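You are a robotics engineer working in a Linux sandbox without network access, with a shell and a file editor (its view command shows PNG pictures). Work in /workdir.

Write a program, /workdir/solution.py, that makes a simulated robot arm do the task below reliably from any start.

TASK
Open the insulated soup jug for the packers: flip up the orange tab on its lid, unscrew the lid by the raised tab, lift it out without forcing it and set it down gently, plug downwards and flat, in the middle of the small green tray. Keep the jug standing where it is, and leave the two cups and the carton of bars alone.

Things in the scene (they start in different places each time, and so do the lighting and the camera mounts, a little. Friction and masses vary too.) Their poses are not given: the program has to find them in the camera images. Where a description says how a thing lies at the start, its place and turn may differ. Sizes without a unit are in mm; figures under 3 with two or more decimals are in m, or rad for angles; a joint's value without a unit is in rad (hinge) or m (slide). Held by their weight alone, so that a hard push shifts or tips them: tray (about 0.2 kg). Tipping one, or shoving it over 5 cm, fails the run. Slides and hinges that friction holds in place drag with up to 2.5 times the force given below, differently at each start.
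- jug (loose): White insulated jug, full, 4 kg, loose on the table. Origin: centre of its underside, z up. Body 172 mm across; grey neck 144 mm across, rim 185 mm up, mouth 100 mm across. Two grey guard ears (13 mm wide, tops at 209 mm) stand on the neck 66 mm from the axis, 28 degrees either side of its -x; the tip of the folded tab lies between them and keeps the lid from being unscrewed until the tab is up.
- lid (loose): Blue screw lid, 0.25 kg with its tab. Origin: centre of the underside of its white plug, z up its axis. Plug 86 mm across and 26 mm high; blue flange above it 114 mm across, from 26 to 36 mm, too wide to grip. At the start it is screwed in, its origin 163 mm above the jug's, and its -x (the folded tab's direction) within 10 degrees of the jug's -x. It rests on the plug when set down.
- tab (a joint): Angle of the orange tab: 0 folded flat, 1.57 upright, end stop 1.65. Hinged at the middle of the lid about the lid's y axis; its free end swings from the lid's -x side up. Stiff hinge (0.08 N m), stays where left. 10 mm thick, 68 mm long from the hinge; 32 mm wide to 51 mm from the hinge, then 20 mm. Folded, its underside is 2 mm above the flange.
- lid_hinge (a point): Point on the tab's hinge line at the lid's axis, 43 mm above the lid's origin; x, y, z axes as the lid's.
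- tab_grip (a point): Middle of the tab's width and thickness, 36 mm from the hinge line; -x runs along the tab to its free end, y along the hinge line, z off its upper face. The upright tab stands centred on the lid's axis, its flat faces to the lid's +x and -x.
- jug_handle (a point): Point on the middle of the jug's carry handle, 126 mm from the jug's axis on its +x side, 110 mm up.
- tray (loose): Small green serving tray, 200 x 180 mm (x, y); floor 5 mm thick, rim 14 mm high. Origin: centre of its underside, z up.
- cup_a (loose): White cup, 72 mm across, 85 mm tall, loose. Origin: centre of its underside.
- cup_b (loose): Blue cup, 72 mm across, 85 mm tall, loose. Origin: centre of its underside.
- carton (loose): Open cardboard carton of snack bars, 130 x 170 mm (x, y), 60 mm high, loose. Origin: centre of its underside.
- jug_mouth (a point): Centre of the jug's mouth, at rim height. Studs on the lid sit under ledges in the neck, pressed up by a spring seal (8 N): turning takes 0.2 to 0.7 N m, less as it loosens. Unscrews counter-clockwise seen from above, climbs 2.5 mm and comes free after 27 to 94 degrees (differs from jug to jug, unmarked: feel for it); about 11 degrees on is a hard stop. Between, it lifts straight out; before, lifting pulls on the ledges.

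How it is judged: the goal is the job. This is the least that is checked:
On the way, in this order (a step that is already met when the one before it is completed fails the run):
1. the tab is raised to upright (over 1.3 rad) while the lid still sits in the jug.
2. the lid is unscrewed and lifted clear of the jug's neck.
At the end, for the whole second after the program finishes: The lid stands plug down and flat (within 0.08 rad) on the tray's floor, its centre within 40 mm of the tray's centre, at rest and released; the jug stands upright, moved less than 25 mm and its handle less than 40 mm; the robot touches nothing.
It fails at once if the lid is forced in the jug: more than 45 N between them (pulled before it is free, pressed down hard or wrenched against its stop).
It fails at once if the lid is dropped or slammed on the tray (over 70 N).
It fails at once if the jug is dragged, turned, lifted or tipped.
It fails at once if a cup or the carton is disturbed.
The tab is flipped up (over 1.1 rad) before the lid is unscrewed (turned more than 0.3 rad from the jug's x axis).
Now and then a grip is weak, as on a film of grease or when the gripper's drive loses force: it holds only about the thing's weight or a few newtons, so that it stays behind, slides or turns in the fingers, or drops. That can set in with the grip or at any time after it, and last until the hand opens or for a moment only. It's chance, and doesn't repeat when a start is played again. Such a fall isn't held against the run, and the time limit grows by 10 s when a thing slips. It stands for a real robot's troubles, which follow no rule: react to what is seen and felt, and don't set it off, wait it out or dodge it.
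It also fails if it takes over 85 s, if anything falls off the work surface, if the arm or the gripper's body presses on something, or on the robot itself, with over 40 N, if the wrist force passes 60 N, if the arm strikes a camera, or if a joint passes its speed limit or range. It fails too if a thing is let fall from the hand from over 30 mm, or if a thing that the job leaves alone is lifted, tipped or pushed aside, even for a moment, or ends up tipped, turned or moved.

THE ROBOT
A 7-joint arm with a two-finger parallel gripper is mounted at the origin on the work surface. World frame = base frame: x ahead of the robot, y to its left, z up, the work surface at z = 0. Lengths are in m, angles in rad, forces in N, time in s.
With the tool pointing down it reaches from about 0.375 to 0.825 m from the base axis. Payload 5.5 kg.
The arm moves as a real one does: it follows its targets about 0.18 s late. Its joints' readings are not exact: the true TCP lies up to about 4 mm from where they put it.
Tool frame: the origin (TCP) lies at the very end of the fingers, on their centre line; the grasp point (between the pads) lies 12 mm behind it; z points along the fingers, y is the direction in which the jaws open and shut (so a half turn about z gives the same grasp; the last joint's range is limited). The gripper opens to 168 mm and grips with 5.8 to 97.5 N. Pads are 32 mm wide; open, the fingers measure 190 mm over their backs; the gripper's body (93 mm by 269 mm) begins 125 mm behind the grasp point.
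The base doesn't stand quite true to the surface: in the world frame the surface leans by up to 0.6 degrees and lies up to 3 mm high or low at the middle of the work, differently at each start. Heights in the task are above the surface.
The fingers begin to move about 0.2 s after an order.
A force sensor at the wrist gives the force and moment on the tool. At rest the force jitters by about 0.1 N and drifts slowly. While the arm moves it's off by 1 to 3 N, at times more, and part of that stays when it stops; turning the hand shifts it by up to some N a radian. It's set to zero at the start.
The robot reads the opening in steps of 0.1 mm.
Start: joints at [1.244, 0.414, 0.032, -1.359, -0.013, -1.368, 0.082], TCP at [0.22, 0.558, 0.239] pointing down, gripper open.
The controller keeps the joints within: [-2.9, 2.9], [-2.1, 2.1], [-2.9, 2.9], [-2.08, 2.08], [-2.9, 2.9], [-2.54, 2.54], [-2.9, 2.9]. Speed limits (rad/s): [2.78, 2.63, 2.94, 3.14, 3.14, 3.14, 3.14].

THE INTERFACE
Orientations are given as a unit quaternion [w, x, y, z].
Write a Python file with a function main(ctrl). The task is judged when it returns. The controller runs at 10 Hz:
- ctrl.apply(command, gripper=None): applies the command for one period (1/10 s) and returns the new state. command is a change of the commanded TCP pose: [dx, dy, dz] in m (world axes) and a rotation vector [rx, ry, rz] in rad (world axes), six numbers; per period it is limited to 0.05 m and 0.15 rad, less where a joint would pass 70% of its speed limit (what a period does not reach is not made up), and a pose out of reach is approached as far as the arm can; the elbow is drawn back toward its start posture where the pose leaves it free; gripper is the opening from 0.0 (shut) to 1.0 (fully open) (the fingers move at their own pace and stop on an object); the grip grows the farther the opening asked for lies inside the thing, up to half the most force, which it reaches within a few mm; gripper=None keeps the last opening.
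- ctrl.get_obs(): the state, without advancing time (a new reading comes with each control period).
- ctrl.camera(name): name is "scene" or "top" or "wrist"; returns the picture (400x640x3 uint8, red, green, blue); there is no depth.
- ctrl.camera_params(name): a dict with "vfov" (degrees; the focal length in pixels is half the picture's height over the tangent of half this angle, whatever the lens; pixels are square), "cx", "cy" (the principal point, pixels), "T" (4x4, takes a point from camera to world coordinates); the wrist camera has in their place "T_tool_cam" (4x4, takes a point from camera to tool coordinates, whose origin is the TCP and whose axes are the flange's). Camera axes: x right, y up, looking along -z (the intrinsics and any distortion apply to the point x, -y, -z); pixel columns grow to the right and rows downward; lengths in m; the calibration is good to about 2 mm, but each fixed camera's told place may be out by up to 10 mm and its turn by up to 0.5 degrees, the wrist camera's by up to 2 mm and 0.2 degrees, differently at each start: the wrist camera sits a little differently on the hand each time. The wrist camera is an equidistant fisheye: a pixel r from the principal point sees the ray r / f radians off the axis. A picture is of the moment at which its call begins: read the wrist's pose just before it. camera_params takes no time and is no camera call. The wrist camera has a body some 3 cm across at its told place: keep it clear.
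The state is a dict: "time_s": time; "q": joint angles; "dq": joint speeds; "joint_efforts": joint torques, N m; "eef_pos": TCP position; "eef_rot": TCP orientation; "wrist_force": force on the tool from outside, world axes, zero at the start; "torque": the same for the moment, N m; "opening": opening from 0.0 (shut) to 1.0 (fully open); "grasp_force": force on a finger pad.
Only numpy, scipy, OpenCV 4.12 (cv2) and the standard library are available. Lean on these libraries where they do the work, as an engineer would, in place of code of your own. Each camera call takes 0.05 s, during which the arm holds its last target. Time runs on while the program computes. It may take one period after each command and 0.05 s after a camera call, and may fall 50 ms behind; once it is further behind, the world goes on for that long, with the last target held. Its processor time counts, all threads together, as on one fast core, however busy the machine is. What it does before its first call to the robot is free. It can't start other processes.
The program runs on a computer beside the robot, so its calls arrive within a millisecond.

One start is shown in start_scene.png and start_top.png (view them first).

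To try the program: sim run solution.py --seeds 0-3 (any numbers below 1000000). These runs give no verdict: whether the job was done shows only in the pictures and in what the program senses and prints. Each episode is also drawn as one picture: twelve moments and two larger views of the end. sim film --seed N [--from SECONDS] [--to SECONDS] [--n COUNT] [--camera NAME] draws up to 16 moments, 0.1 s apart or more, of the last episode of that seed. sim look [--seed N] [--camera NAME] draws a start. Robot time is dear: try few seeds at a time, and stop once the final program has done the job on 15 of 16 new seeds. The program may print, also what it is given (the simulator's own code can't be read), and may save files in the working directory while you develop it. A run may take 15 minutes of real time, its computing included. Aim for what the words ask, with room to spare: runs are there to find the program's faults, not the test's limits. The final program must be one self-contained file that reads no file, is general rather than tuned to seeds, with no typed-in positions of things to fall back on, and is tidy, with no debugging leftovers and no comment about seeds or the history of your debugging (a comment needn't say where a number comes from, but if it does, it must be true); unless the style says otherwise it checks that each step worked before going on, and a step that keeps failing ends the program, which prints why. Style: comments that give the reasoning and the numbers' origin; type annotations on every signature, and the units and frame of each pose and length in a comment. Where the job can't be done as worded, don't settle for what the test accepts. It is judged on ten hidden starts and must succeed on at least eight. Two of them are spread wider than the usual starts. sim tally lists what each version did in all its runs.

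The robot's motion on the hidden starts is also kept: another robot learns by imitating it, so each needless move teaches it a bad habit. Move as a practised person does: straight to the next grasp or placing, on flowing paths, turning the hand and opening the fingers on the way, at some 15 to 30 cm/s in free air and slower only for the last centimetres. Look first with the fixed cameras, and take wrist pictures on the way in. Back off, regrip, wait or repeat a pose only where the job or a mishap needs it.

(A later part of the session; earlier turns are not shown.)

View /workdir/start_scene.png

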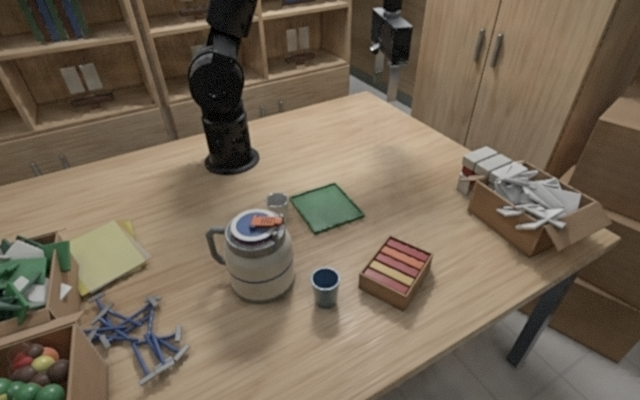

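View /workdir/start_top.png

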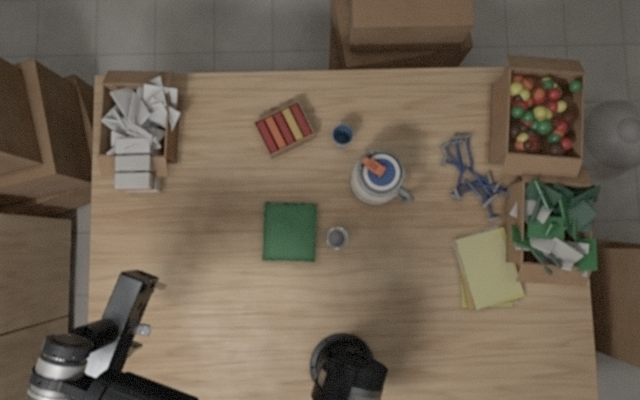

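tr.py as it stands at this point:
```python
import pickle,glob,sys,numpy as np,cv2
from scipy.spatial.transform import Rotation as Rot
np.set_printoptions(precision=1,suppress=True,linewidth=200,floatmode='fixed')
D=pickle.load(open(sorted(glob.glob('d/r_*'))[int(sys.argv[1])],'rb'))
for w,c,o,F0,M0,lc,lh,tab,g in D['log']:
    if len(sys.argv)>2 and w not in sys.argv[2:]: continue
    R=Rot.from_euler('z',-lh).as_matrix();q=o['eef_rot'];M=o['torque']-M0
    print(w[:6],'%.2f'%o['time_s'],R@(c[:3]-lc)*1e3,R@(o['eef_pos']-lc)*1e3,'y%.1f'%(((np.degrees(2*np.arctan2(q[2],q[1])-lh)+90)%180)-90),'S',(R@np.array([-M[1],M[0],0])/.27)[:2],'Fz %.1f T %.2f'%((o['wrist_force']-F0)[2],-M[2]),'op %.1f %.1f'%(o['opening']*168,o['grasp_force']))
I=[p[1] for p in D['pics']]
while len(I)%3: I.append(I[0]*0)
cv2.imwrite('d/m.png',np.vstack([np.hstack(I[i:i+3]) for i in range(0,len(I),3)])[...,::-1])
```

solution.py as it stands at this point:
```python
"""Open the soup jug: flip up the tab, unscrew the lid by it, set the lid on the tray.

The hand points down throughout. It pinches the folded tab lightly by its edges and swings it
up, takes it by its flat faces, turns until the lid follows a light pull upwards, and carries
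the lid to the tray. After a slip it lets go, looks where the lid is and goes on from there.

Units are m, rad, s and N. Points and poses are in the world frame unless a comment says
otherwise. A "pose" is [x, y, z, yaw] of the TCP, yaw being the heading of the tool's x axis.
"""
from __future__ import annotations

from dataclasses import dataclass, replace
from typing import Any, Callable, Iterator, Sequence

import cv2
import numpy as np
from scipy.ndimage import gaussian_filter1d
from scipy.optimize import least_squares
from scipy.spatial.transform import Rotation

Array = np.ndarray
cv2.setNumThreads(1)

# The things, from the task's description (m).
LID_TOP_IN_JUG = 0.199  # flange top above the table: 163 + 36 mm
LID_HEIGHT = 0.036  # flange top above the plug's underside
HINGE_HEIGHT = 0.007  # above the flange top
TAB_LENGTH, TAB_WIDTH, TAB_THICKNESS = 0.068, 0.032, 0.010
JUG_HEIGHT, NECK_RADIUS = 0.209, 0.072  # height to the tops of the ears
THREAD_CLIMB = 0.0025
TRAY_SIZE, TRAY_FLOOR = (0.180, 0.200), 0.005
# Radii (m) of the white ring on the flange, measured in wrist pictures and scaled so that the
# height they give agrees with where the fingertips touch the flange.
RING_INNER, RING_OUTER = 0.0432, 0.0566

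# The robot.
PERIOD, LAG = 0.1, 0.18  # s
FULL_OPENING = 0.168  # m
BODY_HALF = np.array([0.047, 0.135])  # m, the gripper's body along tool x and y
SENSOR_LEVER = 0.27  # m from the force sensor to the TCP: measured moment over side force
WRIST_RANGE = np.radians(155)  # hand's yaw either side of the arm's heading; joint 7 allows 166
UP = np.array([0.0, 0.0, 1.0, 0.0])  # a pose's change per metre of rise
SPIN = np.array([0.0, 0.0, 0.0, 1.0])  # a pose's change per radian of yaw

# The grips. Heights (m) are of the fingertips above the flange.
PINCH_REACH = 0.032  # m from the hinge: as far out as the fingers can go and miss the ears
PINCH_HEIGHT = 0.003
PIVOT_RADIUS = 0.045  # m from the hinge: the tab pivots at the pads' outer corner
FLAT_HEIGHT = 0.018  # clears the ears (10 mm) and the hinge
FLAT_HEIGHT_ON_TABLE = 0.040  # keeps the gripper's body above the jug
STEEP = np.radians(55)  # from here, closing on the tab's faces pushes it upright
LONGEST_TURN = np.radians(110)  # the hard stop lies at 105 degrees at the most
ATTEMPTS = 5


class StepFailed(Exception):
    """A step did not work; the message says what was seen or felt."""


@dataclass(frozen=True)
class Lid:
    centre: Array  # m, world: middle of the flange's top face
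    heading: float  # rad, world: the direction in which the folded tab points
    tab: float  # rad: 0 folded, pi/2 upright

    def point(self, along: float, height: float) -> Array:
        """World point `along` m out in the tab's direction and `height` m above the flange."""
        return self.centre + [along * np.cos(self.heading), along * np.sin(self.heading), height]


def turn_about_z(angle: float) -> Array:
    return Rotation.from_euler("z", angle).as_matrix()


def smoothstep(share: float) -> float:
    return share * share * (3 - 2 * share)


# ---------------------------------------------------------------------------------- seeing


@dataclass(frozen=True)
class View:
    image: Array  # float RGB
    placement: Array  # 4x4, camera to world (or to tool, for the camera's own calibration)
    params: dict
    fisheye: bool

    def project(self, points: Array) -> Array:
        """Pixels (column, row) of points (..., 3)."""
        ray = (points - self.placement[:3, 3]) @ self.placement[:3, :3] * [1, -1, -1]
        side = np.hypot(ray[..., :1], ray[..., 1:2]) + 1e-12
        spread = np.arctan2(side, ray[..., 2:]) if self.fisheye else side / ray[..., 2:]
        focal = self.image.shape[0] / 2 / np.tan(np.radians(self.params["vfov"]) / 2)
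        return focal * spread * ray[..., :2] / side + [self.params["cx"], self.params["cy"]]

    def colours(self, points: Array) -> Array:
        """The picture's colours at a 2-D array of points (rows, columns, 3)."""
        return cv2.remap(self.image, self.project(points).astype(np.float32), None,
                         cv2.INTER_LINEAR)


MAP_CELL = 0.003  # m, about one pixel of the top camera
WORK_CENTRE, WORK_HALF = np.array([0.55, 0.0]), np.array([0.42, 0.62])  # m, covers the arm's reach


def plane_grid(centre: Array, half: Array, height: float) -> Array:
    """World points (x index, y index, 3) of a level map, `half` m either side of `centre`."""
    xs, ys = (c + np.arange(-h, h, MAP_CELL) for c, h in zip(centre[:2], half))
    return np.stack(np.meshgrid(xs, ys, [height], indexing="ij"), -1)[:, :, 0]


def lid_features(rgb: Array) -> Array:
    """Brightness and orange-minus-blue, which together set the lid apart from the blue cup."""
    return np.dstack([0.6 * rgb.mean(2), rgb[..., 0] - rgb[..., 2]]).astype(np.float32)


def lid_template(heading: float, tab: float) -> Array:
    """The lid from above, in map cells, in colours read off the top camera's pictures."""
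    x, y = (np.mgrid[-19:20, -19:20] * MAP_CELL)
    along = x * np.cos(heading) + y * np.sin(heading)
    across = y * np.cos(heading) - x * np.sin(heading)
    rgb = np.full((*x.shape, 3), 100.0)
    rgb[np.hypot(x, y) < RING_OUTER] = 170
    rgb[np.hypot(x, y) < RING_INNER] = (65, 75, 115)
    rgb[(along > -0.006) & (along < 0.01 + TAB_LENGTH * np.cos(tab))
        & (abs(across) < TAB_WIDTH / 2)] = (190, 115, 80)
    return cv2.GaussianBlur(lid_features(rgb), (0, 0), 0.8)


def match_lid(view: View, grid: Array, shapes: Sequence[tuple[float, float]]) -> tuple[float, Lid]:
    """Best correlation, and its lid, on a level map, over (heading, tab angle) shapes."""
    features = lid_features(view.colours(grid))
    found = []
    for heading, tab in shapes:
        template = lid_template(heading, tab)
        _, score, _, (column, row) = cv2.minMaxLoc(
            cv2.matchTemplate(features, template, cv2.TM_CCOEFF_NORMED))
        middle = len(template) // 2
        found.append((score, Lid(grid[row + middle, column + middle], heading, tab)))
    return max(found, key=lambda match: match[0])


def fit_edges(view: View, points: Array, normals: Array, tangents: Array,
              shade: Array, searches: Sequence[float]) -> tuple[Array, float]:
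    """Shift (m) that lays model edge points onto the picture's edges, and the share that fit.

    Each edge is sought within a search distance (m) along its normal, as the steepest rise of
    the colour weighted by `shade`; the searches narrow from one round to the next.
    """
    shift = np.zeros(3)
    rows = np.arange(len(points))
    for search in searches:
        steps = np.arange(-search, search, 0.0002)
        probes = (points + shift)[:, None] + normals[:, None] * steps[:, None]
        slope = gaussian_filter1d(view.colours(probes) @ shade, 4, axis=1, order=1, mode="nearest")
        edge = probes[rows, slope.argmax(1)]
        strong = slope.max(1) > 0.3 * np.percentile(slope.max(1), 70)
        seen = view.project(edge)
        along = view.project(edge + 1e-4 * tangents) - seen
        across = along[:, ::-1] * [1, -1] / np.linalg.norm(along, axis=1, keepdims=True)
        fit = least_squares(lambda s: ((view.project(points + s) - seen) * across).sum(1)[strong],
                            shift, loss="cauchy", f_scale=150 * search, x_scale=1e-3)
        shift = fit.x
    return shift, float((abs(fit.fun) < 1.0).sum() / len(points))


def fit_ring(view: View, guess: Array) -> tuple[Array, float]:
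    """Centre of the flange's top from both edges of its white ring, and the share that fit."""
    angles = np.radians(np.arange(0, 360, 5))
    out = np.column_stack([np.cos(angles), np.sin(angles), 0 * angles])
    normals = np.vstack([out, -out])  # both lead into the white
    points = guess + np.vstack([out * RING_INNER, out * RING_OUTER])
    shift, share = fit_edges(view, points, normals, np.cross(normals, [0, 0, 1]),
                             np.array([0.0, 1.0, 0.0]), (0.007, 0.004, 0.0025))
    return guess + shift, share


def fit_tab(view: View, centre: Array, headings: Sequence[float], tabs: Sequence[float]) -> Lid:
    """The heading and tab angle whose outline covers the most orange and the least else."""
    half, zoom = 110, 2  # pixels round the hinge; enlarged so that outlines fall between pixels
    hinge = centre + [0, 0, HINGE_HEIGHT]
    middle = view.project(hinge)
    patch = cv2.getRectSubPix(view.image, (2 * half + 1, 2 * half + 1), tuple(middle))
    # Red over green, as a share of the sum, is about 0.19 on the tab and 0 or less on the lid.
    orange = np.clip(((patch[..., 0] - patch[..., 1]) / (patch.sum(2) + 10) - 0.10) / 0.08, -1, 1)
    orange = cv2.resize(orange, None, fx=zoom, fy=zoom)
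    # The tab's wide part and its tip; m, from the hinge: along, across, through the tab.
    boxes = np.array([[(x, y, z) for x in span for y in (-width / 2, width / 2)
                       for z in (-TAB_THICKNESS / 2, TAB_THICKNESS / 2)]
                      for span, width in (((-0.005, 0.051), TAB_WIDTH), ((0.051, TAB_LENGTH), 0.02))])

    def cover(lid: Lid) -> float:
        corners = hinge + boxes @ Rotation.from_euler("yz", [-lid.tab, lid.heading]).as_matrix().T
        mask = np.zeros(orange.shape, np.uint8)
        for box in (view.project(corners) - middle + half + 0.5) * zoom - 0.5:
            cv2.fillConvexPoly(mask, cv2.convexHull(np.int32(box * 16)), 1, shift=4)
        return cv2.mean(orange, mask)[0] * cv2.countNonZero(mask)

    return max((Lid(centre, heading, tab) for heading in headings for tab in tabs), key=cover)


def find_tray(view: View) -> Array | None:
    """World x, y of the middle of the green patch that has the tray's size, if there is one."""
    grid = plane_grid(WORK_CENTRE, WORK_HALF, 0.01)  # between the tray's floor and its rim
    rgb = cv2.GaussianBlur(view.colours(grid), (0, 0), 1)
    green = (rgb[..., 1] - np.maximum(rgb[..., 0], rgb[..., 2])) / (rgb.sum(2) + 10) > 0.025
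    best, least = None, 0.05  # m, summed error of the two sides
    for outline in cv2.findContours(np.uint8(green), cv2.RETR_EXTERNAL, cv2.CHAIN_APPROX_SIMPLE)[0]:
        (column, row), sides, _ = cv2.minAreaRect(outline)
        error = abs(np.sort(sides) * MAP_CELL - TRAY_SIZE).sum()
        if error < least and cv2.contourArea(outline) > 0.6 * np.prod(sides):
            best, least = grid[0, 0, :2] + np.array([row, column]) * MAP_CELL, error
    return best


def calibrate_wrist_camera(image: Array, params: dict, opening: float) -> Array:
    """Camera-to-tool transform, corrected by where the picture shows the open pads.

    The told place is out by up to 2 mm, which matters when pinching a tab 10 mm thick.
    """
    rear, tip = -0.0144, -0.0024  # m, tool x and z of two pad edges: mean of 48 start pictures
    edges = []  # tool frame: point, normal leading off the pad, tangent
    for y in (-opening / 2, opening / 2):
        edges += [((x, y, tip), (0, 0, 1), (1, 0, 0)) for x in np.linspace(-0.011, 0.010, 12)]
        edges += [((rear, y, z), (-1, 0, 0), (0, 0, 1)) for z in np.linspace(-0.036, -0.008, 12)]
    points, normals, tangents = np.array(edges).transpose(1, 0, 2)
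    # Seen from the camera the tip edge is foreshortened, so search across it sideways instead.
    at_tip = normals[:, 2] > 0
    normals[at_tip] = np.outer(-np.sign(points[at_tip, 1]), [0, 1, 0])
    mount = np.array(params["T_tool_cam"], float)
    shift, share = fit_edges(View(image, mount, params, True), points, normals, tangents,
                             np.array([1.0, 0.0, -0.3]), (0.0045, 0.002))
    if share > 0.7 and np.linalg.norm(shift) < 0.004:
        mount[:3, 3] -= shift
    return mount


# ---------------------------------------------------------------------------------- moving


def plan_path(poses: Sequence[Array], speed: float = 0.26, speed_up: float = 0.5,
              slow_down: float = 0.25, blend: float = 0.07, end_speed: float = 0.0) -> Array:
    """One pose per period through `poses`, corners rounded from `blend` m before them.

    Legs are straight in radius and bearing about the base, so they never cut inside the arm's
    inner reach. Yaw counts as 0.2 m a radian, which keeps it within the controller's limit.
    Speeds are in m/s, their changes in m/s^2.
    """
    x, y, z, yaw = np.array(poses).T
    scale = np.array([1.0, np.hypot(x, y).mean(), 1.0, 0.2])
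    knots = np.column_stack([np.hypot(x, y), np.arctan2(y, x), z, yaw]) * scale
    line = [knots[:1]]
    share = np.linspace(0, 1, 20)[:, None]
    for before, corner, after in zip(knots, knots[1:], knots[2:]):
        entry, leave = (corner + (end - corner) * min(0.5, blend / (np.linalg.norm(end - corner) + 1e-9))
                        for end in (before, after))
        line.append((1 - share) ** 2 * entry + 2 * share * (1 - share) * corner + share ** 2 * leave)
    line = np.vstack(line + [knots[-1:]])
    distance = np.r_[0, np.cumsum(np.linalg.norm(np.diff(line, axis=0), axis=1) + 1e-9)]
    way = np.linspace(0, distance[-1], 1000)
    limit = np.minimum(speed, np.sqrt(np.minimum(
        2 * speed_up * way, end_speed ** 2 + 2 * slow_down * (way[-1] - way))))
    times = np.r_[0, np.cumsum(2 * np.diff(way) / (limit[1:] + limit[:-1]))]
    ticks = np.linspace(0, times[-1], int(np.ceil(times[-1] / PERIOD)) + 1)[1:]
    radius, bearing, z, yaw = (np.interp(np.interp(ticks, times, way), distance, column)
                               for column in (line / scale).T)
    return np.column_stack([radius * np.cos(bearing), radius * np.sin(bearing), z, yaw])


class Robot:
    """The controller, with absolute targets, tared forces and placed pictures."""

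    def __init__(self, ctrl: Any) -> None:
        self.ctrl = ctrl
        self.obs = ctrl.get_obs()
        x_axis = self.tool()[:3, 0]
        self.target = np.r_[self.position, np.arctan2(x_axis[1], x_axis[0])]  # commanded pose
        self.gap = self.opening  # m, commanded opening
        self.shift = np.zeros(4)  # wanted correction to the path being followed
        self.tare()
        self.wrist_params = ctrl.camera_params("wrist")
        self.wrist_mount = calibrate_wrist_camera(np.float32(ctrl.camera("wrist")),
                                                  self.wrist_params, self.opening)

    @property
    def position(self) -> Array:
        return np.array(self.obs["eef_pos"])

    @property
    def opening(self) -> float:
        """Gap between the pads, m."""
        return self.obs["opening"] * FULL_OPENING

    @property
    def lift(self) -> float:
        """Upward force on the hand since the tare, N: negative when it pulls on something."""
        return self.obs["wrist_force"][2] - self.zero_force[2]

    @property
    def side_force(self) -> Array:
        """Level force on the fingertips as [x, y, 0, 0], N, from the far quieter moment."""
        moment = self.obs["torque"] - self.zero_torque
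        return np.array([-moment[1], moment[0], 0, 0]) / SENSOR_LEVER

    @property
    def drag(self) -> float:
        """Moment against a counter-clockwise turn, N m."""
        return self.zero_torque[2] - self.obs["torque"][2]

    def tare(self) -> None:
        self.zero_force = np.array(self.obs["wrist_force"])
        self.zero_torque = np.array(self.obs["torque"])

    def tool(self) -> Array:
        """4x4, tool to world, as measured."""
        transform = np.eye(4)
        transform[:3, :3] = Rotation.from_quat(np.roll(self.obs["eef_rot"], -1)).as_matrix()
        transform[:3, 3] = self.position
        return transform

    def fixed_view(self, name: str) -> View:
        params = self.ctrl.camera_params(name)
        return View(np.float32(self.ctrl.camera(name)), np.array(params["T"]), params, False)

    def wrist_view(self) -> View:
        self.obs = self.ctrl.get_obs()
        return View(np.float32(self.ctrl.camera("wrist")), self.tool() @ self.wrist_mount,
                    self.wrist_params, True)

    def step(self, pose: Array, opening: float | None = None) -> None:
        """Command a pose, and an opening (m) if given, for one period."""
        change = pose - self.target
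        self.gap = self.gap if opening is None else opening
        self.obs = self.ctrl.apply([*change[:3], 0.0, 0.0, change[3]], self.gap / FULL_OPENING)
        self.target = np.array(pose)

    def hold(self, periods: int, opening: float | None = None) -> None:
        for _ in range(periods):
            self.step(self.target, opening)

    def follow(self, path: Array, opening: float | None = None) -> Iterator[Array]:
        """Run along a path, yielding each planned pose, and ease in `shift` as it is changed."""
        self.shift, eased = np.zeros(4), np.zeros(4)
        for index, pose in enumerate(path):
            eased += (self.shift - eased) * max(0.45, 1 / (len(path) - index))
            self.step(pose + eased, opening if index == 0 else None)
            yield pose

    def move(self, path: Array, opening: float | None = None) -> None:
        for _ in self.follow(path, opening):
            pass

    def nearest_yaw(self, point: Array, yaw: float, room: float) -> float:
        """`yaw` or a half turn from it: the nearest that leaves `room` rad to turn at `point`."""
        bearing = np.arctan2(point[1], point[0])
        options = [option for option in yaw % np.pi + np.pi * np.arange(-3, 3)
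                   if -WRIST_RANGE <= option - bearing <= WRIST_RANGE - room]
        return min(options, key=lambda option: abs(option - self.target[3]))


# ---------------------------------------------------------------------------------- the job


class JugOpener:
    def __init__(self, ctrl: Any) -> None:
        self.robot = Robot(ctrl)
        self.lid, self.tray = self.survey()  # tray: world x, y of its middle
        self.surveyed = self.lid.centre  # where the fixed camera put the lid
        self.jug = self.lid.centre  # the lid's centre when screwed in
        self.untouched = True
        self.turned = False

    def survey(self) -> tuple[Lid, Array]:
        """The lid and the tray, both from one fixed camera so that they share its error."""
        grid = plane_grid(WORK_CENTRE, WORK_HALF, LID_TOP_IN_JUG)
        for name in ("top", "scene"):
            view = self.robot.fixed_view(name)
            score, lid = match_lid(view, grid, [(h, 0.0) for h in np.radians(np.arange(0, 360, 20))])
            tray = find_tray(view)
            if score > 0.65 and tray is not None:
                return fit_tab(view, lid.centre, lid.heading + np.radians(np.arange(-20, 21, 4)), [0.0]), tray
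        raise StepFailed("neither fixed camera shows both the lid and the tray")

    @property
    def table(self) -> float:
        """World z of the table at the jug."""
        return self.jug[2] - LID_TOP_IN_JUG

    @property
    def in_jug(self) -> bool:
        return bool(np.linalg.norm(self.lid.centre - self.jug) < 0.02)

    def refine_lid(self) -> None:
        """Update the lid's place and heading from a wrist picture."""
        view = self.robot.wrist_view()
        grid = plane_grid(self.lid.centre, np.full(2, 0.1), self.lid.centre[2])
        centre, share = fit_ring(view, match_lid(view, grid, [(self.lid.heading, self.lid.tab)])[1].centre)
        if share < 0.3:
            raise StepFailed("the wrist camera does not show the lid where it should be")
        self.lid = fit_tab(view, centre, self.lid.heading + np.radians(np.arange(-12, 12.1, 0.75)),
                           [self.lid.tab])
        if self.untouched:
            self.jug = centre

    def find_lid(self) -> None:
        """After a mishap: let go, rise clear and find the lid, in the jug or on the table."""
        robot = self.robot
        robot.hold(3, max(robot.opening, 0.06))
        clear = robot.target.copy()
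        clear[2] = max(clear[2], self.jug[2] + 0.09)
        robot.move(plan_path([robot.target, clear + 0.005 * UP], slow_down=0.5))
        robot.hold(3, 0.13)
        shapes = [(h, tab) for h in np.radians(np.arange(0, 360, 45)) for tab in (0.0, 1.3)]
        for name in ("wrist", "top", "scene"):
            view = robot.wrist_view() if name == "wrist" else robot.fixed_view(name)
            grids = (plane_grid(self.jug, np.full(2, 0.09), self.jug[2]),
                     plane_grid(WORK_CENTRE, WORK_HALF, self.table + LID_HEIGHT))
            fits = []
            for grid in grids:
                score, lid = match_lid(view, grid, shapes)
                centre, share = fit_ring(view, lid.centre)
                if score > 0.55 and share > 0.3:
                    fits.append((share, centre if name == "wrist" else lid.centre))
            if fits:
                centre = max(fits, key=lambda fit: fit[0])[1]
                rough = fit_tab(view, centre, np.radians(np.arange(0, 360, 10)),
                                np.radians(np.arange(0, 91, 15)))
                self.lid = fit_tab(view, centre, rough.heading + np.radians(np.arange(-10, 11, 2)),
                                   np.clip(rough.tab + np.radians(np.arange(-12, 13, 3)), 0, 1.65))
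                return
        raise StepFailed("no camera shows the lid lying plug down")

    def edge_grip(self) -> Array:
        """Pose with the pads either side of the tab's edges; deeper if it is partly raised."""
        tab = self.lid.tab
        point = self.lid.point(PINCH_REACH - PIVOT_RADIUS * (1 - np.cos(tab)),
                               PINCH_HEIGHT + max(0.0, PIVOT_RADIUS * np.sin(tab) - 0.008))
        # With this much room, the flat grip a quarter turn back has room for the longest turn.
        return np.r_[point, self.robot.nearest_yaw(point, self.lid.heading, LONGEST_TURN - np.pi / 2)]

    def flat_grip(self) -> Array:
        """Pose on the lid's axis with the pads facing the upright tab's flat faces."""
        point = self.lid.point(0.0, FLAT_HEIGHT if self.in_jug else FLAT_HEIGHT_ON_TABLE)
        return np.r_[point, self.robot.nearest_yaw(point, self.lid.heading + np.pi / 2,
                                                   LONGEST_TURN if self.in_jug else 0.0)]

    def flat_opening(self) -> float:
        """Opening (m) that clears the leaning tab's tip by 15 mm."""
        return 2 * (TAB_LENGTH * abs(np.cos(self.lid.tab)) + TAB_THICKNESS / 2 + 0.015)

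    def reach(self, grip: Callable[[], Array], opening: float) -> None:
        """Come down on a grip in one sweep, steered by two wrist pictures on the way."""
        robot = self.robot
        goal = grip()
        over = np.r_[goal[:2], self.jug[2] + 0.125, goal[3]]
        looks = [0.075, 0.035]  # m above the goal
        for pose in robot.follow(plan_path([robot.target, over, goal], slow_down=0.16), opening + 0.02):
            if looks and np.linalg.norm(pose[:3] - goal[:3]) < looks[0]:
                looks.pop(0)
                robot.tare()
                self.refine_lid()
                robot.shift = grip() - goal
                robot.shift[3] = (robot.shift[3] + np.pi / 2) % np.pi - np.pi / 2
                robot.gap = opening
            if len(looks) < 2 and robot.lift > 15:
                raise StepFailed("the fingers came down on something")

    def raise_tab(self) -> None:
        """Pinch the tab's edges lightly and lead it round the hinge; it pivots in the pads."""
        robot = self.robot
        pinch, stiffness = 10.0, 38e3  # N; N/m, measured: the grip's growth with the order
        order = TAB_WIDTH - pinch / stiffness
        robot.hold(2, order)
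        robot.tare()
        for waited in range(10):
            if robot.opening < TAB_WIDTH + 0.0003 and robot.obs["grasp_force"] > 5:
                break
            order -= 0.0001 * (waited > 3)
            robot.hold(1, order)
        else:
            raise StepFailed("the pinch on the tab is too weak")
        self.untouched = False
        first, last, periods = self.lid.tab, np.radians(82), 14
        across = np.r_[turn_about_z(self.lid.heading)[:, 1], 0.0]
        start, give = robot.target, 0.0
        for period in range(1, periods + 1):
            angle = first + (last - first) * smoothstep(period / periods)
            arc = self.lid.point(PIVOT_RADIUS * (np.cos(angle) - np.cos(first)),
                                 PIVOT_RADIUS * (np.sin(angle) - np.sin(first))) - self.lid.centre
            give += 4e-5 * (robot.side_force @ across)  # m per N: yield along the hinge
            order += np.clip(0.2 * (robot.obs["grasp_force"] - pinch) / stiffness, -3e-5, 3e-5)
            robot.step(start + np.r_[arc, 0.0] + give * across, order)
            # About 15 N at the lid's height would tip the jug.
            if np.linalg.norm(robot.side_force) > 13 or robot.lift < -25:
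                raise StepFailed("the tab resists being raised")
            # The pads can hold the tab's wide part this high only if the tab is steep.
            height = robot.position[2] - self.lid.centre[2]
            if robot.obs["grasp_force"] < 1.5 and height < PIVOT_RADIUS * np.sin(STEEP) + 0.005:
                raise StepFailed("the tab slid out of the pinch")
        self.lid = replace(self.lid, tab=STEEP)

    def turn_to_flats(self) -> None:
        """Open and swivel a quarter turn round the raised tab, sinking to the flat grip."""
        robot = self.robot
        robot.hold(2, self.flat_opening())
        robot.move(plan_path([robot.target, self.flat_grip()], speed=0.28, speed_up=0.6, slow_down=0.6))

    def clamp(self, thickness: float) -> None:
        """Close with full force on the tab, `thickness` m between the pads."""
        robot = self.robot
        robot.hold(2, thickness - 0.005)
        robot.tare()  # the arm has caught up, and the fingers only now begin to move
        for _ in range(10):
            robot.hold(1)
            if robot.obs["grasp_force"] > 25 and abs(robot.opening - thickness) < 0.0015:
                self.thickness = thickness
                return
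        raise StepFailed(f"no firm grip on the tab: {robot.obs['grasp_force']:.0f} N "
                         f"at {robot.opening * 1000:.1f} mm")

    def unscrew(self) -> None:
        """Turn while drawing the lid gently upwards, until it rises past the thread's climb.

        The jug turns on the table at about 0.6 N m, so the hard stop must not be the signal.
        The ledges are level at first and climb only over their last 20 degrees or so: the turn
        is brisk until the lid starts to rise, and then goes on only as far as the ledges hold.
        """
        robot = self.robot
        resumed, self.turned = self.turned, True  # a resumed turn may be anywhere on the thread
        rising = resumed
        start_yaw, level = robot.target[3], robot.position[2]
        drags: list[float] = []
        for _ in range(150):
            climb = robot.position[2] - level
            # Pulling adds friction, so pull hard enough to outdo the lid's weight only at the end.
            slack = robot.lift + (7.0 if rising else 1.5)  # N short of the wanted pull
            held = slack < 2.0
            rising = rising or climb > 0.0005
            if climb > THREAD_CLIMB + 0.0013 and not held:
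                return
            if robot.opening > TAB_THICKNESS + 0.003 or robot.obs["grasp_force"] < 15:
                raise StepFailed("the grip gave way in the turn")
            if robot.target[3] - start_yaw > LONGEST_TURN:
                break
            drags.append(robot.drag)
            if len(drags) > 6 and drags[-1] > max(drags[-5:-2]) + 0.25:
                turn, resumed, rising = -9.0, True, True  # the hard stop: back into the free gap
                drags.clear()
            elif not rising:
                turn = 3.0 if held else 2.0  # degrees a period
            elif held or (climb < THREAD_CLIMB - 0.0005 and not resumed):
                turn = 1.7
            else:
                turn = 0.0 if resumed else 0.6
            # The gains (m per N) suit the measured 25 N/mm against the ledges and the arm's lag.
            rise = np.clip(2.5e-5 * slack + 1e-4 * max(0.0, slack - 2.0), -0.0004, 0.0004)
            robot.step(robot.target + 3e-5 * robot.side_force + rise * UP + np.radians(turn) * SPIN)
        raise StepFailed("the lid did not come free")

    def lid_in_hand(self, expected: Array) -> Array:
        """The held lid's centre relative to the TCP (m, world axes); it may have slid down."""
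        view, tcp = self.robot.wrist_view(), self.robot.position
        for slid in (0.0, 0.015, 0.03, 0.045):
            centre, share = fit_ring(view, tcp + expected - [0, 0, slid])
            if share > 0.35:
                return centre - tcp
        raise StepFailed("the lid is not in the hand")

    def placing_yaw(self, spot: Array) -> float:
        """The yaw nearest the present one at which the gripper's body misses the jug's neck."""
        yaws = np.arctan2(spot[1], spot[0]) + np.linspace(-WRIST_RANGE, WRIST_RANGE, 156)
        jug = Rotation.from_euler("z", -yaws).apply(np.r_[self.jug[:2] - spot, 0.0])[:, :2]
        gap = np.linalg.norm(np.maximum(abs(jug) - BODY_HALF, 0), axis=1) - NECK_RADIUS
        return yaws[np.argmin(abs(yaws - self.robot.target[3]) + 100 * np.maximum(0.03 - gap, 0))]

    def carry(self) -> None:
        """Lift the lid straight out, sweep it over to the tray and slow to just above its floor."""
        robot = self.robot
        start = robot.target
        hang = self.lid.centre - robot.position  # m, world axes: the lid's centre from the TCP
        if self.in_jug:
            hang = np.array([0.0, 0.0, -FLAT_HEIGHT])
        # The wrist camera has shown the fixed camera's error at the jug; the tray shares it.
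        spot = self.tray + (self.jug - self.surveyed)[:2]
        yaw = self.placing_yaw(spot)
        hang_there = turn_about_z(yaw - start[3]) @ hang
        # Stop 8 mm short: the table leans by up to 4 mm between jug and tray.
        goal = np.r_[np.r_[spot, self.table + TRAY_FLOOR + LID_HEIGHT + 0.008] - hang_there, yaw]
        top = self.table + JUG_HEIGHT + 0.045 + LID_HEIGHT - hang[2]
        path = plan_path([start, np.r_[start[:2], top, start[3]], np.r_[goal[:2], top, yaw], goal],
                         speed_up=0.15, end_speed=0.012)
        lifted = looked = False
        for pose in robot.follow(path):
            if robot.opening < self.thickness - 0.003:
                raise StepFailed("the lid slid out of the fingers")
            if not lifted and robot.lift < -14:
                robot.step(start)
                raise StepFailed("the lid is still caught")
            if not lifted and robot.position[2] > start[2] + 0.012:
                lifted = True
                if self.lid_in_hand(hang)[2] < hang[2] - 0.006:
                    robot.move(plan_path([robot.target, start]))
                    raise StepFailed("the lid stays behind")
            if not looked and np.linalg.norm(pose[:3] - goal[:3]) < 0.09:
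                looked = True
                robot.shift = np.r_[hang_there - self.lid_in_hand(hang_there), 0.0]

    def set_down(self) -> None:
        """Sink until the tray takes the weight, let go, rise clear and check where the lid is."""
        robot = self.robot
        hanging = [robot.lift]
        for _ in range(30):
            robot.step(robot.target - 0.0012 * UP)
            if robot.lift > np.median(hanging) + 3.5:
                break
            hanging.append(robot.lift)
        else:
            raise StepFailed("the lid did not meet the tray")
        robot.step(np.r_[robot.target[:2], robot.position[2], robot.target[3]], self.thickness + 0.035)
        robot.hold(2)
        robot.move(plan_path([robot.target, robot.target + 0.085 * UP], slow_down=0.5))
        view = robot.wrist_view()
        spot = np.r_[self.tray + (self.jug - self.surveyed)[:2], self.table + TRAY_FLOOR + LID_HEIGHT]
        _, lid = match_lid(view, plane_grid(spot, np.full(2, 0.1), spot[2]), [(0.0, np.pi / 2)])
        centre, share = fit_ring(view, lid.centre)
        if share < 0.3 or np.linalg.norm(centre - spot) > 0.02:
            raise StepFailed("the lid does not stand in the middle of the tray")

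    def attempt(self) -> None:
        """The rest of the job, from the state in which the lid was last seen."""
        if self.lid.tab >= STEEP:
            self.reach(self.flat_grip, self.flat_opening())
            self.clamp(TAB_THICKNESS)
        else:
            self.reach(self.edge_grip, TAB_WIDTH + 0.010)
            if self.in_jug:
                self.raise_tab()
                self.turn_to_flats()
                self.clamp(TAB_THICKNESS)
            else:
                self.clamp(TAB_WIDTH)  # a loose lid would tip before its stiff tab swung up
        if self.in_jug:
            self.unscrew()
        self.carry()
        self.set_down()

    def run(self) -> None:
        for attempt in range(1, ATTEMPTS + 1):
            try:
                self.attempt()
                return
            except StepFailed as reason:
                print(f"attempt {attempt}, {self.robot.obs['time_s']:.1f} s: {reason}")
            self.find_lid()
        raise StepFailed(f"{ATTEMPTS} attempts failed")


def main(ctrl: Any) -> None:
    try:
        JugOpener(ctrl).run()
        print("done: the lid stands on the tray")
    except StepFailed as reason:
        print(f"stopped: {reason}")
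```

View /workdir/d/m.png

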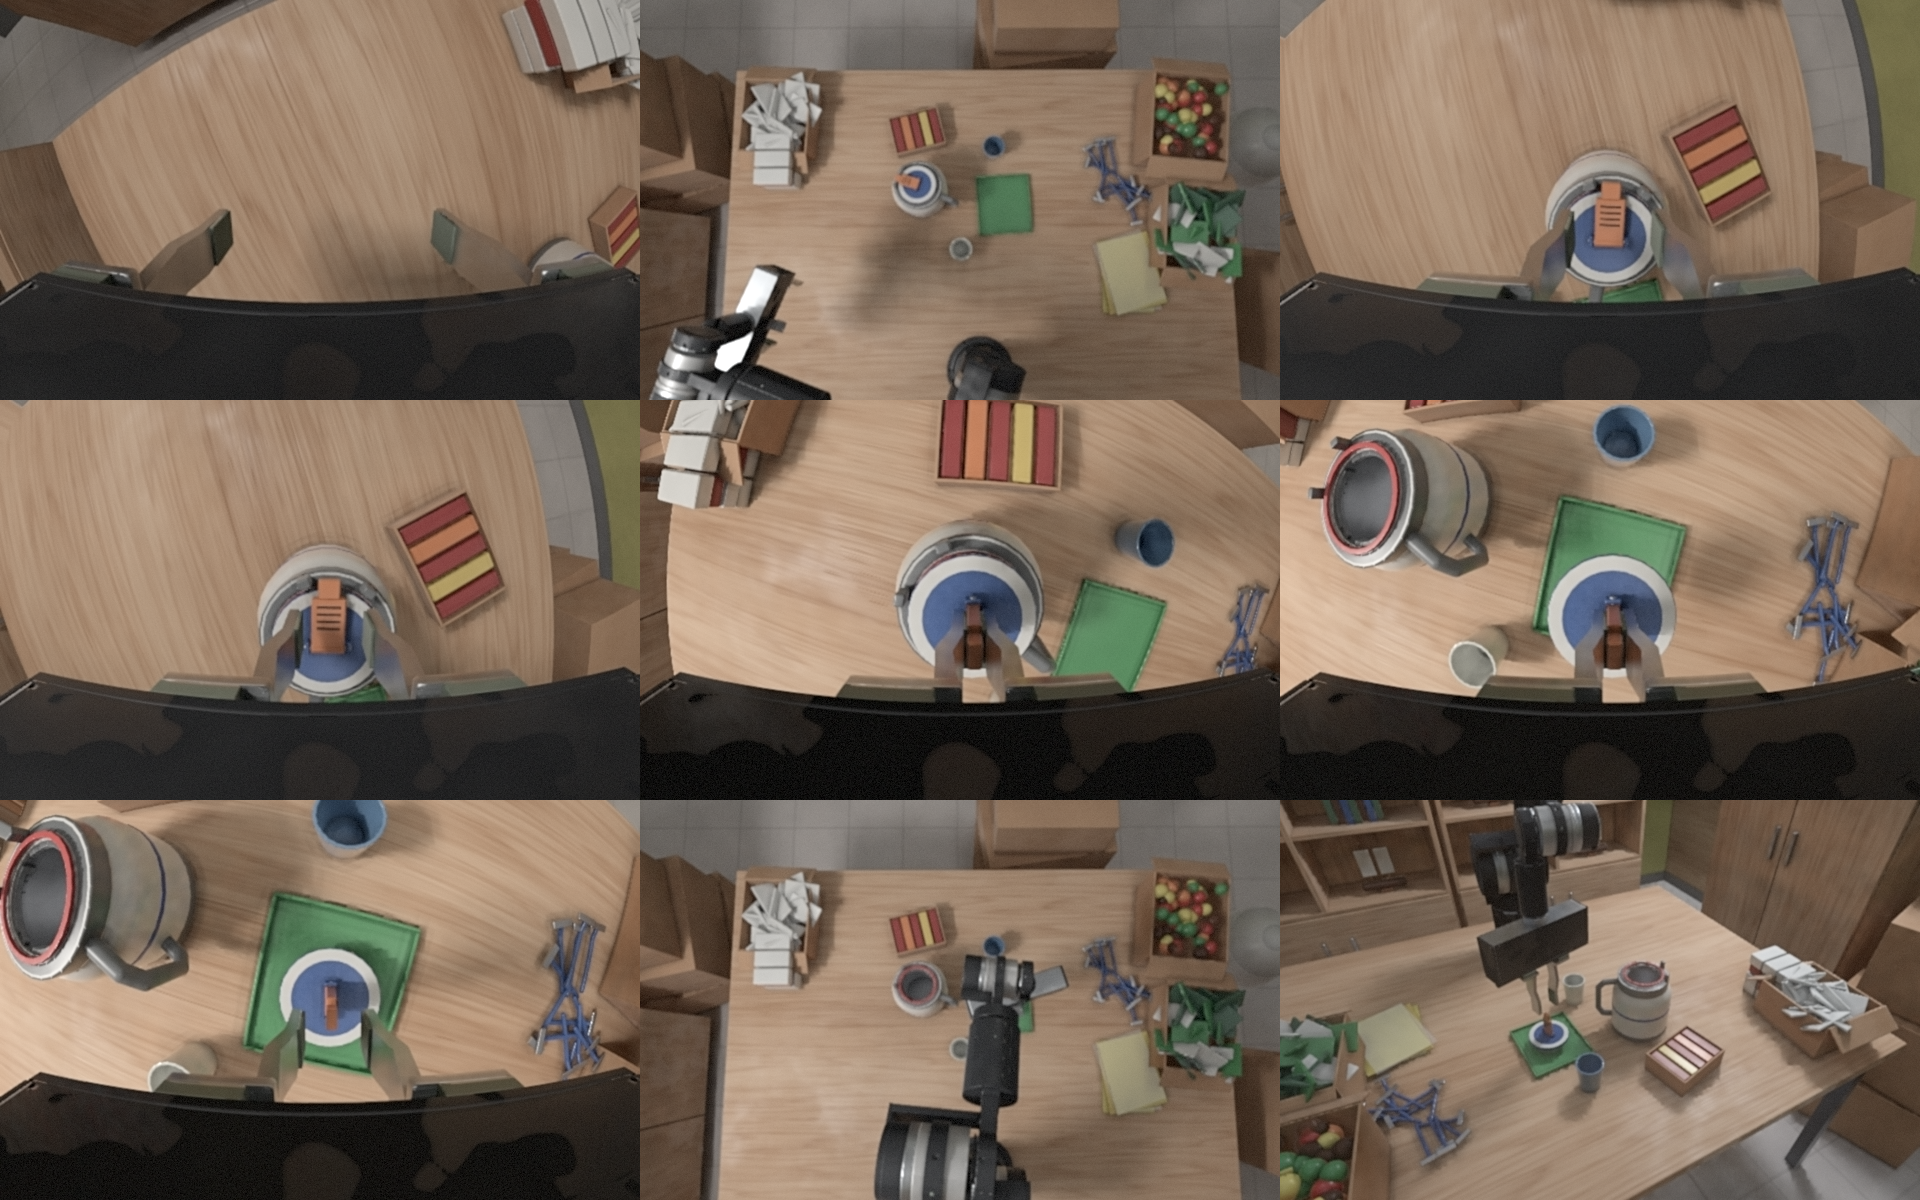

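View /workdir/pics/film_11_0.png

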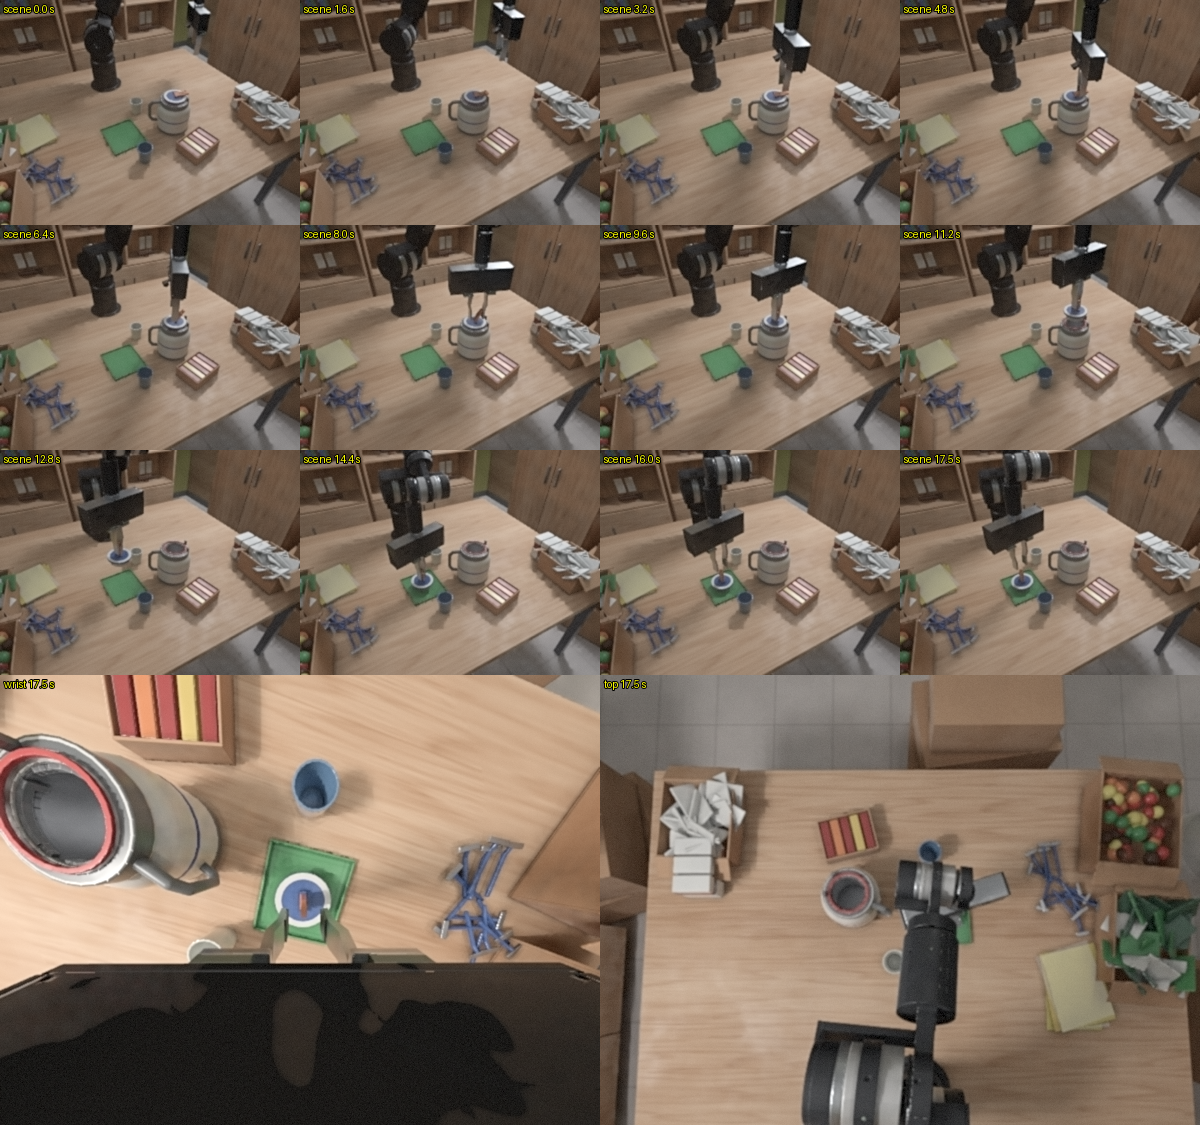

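```bash
cd /workdir; python3 - <<'E'
s=open('solution.py').read()
def R(a,b):
    global s
    assert s.count(a)==1,a
    s=s.replace(a,b)
R('''PIVOT_RADIUS = 0.045  # m from the hinge: the tab pivots at the pads' outer corner
''','''# The tab pivots at the pads' outer edge, 47 mm from the hinge. The hand's arc (m) is a little
# wider and lower than that, so that any creep takes the tab deeper into the pads.
ARC_WIDTH, ARC_HEIGHT = 0.049, 0.043
GRIP_STIFFNESS = 38e3  # N/m, measured: how the grip grows as the order goes inside the tab
''')
R("STEEP = np.radians(55)  # from here, closing on the tab's faces pushes it upright","STEEP = np.radians(60)  # from here, closing on the tab's faces pushes it upright without wedging")
R('''        point = self.lid.point(PINCH_REACH - PIVOT_RADIUS * (1 - np.cos(tab)),
                               PINCH_HEIGHT + max(0.0, PIVOT_RADIUS * np.sin(tab) - 0.008))''','''        point = self.lid.point(PINCH_REACH - (ARC_WIDTH - 0.008) * (1 - np.cos(tab)),
                               PINCH_HEIGHT + max(0.0, ARC_HEIGHT * np.sin(tab) - 0.008))''')
R('''        pinch, stiffness = 10.0, 38e3  # N; N/m, measured: the grip's growth with the order
        order = TAB_WIDTH - pinch / stiffness''','''        pinch = 10.0  # N: enough to lead the stiffest hinge, light enough to let the tab pivot
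        order = TAB_WIDTH - pinch / GRIP_STIFFNESS''')
R('''self.lid.point(PIVOT_RADIUS * (np.cos(angle) - np.cos(first)),
                                 PIVOT_RADIUS * (np''','''self.lid.point(ARC_WIDTH * (np.cos(angle) - np.cos(first)),
                                 ARC_HEIGHT * (np''')
R('''            order += np.clip(0.2 * (robot.obs["grasp_force"] - pinch) / stiffness, -3e-5, 3e-5)
            robot.step(start + np.r_[arc, 0.0] + give * across, order)''','''            # The pinch softens as the patch in the pads shrinks, so close further with the angle.
            order += np.clip(0.4 * (robot.obs["grasp_force"] - pinch) / GRIP_STIFFNESS, -6e-5, 6e-5)
            robot.step(start + np.r_[arc, 0.0] + give * across, order - 0.0002 * (angle - first))''')
R('''            # The pads can hold the tab's wide part this high only if the tab is steep.
            height = robot.position[2] - self.lid.centre[2]
            if robot.obs["grasp_force"] < 1.5 and height < PIVOT_RADIUS * np.sin(STEEP) + 0.005:
''','''            # A held tab trails the pads' outer corner (15 mm off the TCP) by 8 degrees at most.
            corner = (robot.position - self.lid.point(-0.015, HINGE_HEIGHT)) @ turn_about_z(self.lid.heading)
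            if robot.obs["grasp_force"] < 1.5 and np.arctan2(corner[2], corner[0]) < STEEP + np.radians(8):
''')
R("JUG_HEIGHT + 0.045 +","JUG_HEIGHT + 0.03 +")
R('''            robot.step(robot.target - 0.0012 * UP)
''','''            # Held with only 8 N, the tab slides in the pads before the lid can press hard.
            robot.step(robot.target - 0.0015 * UP, self.thickness - 8 / GRIP_STIFFNESS)
''')
R("end_speed=0.012","end_speed=0.015")
open('solution.py','w').write(s)
E
cat > reach.py <<'E'
import numpy as np
def main(ctrl):
    o=ctrl.get_obs()
    def go(r,z,n):
        nonlocal o
        p=o['eef_pos'];u=p[:2]/np.linalg.norm(p[:2]);d=(np.r_[u*r,z]-p)/n
        for k in range(n):o=ctrl.apply([*d,0,0,0])
        for k in range(4):o=ctrl.apply([0]*6)
        print(r,z,np.hypot(*o['eef_pos'][:2]).round(3),o['eef_pos'][2].round(3),o['q'].round(2),o['eef_rot'].round(3))
    go(.78,.33,12);go(.83,.33,5);go(.88,.33,5);go(.86,.22,8);go(.4,.31,25);go(.36,.31,5);go(.3,.31,5);go(.33,.2,8);go(.33,.07,8)
E
sim run reach.py --seeds 0; cat solution.py wrap.py > dev.py; sim run dev.py --seeds 0; python3 tr.py -1 raise_tab clamp set_down
```

```text
seed 0: stopped at 6.38 s: the arm or the gripper's body pressed on something with over 40 N (6.38 s)
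  peaks (forces smoothed over 0.04 s; joint_speed as a share of its limit): {'wrist_N': 45.29, 'joint_speed': 0.69}
  printed:
    0.78 0.33 0.774 0.326 [ 1.16  0.87  0.5  -0.32 -0.42 -1.97  0.11] [0.003 0.822 0.57  0.004]
    0.83 0.33 0.793 0.31 [ 0.97  0.96  1.54 -0.38 -1.32 -2.15  0.17] [ 0.016  0.815  0.579 -0.002]
    0.88 0.33 0.807 0.319 [ 0.89  0.97  1.68 -0.49 -1.41 -2.13  0.21] [0.015 0.815 0.578 0.025]
    0.86 0.22 0.858 0.221 [ 0.97  1.11  1.71 -0.37 -1.58 -2.02  0.12] [0.012 0.815 0.579 0.027]
seed 0 drawn, picture: /workdir/pics/film_12_0.png
1 run
seed 0: ran (17.22 s, 0.17 s of it while the program computed)
  peaks (forces smoothed over 0.04 s; joint_speed as a share of its limit): {'wrist_N': 19.75, 'joint_speed': 0.42}
  printed:
    done: the lid stands on the tray
    jug [0.5867 0.1861 0.2019] surv [0.595 0.193 0.199] tray [ 0.5471 -0.0839]
seed 0 drawn, picture: /workdir/pics/film_13_0.png
1 run
raise_ 3.97 [32.0 -0.0  3.0] [32.1  0.3  4.9] y-0.1 S [-0.0  0.0] Fz -0.7 T -0.00 op 42.1 0.0
raise_ 4.07 [32.0 -0.0  3.0] [33.5  1.2  3.9] y0.0 S [0.2 0.2] Fz 0.1 T -0.01 op 42.1 0.0
raise_ 4.17 [32.0 -0.0  3.0] [33.8  1.1  3.3] y0.1 S [ 0.4 -1.4] Fz -0.1 T -0.02 op 33.7 1.1
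raise_ 4.27 [32.0 -0.0  3.0] [33.5  0.3  3.0] y0.1 S [ 2.6 -0.7] Fz 2.0 T -0.03 op 32.0 5.9
raise_ 4.37 [32.0 -0.0  3.9] [33.2  0.2  2.7] y0.0 S [1.8 0.8] Fz 4.3 T 0.02 op 32.0 11.1
raise_ 4.47 [31.8  0.0  6.4] [33.0 -0.1  2.5] y-0.0 S [0.6 1.9] Fz 4.5 T 0.06 op 32.0 11.1
raise_ 4.57 [31.3  0.1 10.2] [32.9 -0.5  2.9] y-0.0 S [0.9 1.7] Fz 2.8 T 0.07 op 32.0 12.7
raise_ 4.67 [30.0  0.1 15.0] [32.2  0.2  4.4] y0.0 S [ 4.7 -5.1] Fz -12.4 T -0.15 op 32.0 13.0
raise_ 4.77 [27.8 -0.1 20.4] [30.9  0.6  8.2] y0.0 S [ 3.5 -4.3] Fz -11.4 T -0.16 op 32.0 12.7
raise_ 4.87 [24.4 -0.2 26.0] [29.3  0.6 13.3] y-0.1 S [ 3.6 -3.7] Fz -10.2 T -0.15 op 32.0 11.8
raise_ 4.97 [20.0 -0.4 31.2] [26.6  0.6 19.7] y-0.1 S [ 2.1 -1.2] Fz -7.6 T -0.05 op 31.9 9.3
raise_ 5.07 [14.7 -0.4 35.8] [22.9  0.5 26.4] y-0.1 S [1.5 1.0] Fz -7.5 T -0.02 op 31.9 7.8
raise_ 5.17 [ 8.9 -0.4 39.5] [18.4  0.2 32.1] y-0.0 S [1.5 2.8] Fz -7.2 T -0.02 op 31.9 6.9
raise_ 5.27 [ 3.1 -0.3 42.2] [13.7 -0.3 37.4] y0.0 S [-1.8  3.9] Fz -10.3 T -0.04 op 31.9 6.5
raise_ 5.37 [-2.1 -0.1 44.0] [ 9.2 -1.1 41.6] y0.1 S [-0.1  4.3] Fz -8.8 T -0.05 op 31.7 6.2
raise_ 5.47 [-6.4  0.1 45.0] [ 4.6 -1.1 44.0] y0.2 S [3.1 2.9] Fz -5.2 T -0.04 op 31.7 6.3
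raise_ 5.57 [-9.2  0.2 45.4] [-0.5 -1.2 45.7] y0.2 S [4.7 2.3] Fz -1.4 T -0.02 op 31.6 6.2
raise_ 5.67 [-10.2   0.3  45.6] [-4.9 -1.2 46.8] y0.1 S [4.6 2.6] Fz -0.9 T -0.02 op 31.6 5.8
clamp 7.57 [ 0.0  0.0 18.0] [-5.8  1.5 20.1] y-88.8 S [-0.3 -0.3] Fz -0.5 T 0.03 op 108.0 0.0
clamp 7.67 [ 0.0  0.0 18.0] [-3.9  1.1 19.9] y-89.8 S [-0.3 -0.4] Fz -0.8 T 0.03 op 108.0 0.0
clamp 7.77 [ 0.0  0.0 18.0] [-0.8  0.9 19.1] y-89.9 S [0.1 0.0] Fz 0.2 T -0.00 op 94.4 0.0
clamp 7.87 [ 0.0  0.0 18.0] [ 1.0  0.5 18.2] y-89.9 S [ 0.2 -0.1] Fz 0.5 T 0.00 op 73.5 0.0
clamp 7.97 [ 0.0  0.0 18.0] [ 0.6  0.4 17.4] y-90.0 S [-0.0  0.0] Fz 0.2 T -0.01 op 51.7 0.0
clamp 8.07 [ 0.0  0.0 18.0] [ 0.3  0.1 17.7] y90.0 S [3.8 0.3] Fz 3.3 T 0.01 op 29.8 1.9
clamp 8.17 [ 0.0  0.0 18.0] [ 0.8 -0.1 18.5] y90.0 S [-5.4  1.9] Fz -3.4 T 0.08 op 10.2 13.9
clamp 8.27 [ 0.0  0.0 18.0] [ 0.6 -0.2 18.5] y-90.0 S [ 2.5 -1.8] Fz -1.5 T 0.00 op 9.9 48.4
set_do 13.77 [-279.0  -35.5 -132.2] [-279.2  -35.4 -126.8] y-55.6 S [0.2 0.1] Fz -2.6 T -0.02 op 9.9 48.4
set_do 13.87 [-279.0  -35.5 -133.7] [-279.0  -35.6 -129.5] y-55.6 S [0.1 0.2] Fz -2.3 T -0.02 op 9.9 48.4
set_do 13.97 [-279.0  -35.5 -135.2] [-278.8  -35.9 -131.3] y-55.6 S [0.0 0.1] Fz -1.9 T -0.02 op 10.1 8.6
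set_do 14.07 [-279.0  -35.5 -136.7] [-278.6  -35.9 -132.9] y-55.5 S [0.1 0.1] Fz -2.2 T -0.01 op 10.1 8.6
set_do 14.17 [-279.0  -35.5 -138.2] [-278.5  -35.7 -134.7] y-55.5 S [0.1 0.1] Fz -1.9 T -0.01 op 10.1 8.6
set_do 14.27 [-279.0  -35.5 -139.7] [-278.4  -35.6 -136.4] y-55.5 S [0.1 0.1] Fz -2.4 T -0.02 op 10.1 8.6
set_do 14.37 [-279.0  -35.5 -141.2] [-278.3  -35.5 -138.0] y-55.5 S [0.1 0.1] Fz -2.4 T -0.01 op 10.1 8.6
set_do 14.47 [-279.0  -35.5 -142.7] [-278.2  -35.4 -139.6] y-55.6 S [0.0 0.0] Fz -2.3 T -0.01 op 10.1 8.6
set_do 14.57 [-279.0  -35.5 -144.2] [-278.1  -35.4 -141.1] y-55.6 S [1.1 0.9] Fz 4.4 T -0.01 op 10.1 10.3
set_do 14.67 [-279.0  -35.5 -141.1] [-278.0  -35.5 -141.8] y-55.6 S [0.8 3.5] Fz 18.7 T -0.02 op 10.1 9.2
set_do 14.77 [-279.0  -35.5 -141.1] [-278.0  -35.5 -141.9] y-55.6 S [1.6 4.9] Fz 18.7 T -0.04 op 10.1 8.9
set_do 14.87 [-279.0  -35.5 -141.1] [-278.1  -35.6 -141.9] y-55.6 S [0.2 0.1] Fz 0.6 T -0.02 op 23.5 0.0
set_do 14.97 [-279.0  -35.5 -139.0] [-278.3  -35.7 -142.0] y-55.6 S [0.1 0.1] Fz 0.5 T -0.01 op 41.1 0.0
set_do 15.07 [-279.0  -35.5 -132.7] [-278.5  -35.8 -141.7] y-55.6 S [ 0.2 -0.3] Fz -0.0 T -0.02 op 44.6 0.0
set_do 15.17 [-279.0  -35.5 -122.2] [-279.2  -32.9 -139.0] y-55.6 S [0.0 0.4] Fz -0.8 T -0.03 op 45.0 0.0
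set_do 15.27 [-279.0  -35.5 -107.5] [-279.3  -32.7 -130.7] y-55.6 S [0.1 0.2] Fz -0.8 T -0.02 op 45.0 0.0
set_do 15.37 [-279.0  -35.5  -89.7] [-278.9  -34.4 -117.4] y-55.6 S [0.1 0.0] Fz -0.6 T -0.01 op 45.0 0.0
set_do 15.47 [-279.0  -35.5  -75.0] [-278.6  -35.6 -101.4] y-55.6 S [0.1 0.1] Fz 0.3 T -0.02 op 45.0 0.0
set_do 15.57 [-279.0  -35.5  -64.5] [-278.4  -36.3  -85.3] y-55.6 S [0.1 0.1] Fz 1.0 T -0.01 op 45.0 0.0
set_do 15.67 [-279.0  -35.5  -58.2] [-278.4  -36.7  -71.9] y-55.6 S [0.1 0.1] Fz 0.8 T -0.01 op 45.0 0.0
set_do 15.77 [-279.0  -35.5  -56.1] [-278.4  -36.5  -62.9] y-55.6 S [0.1 0.1] Fz 1.2 T -0.01 op 45.0 0.0
```

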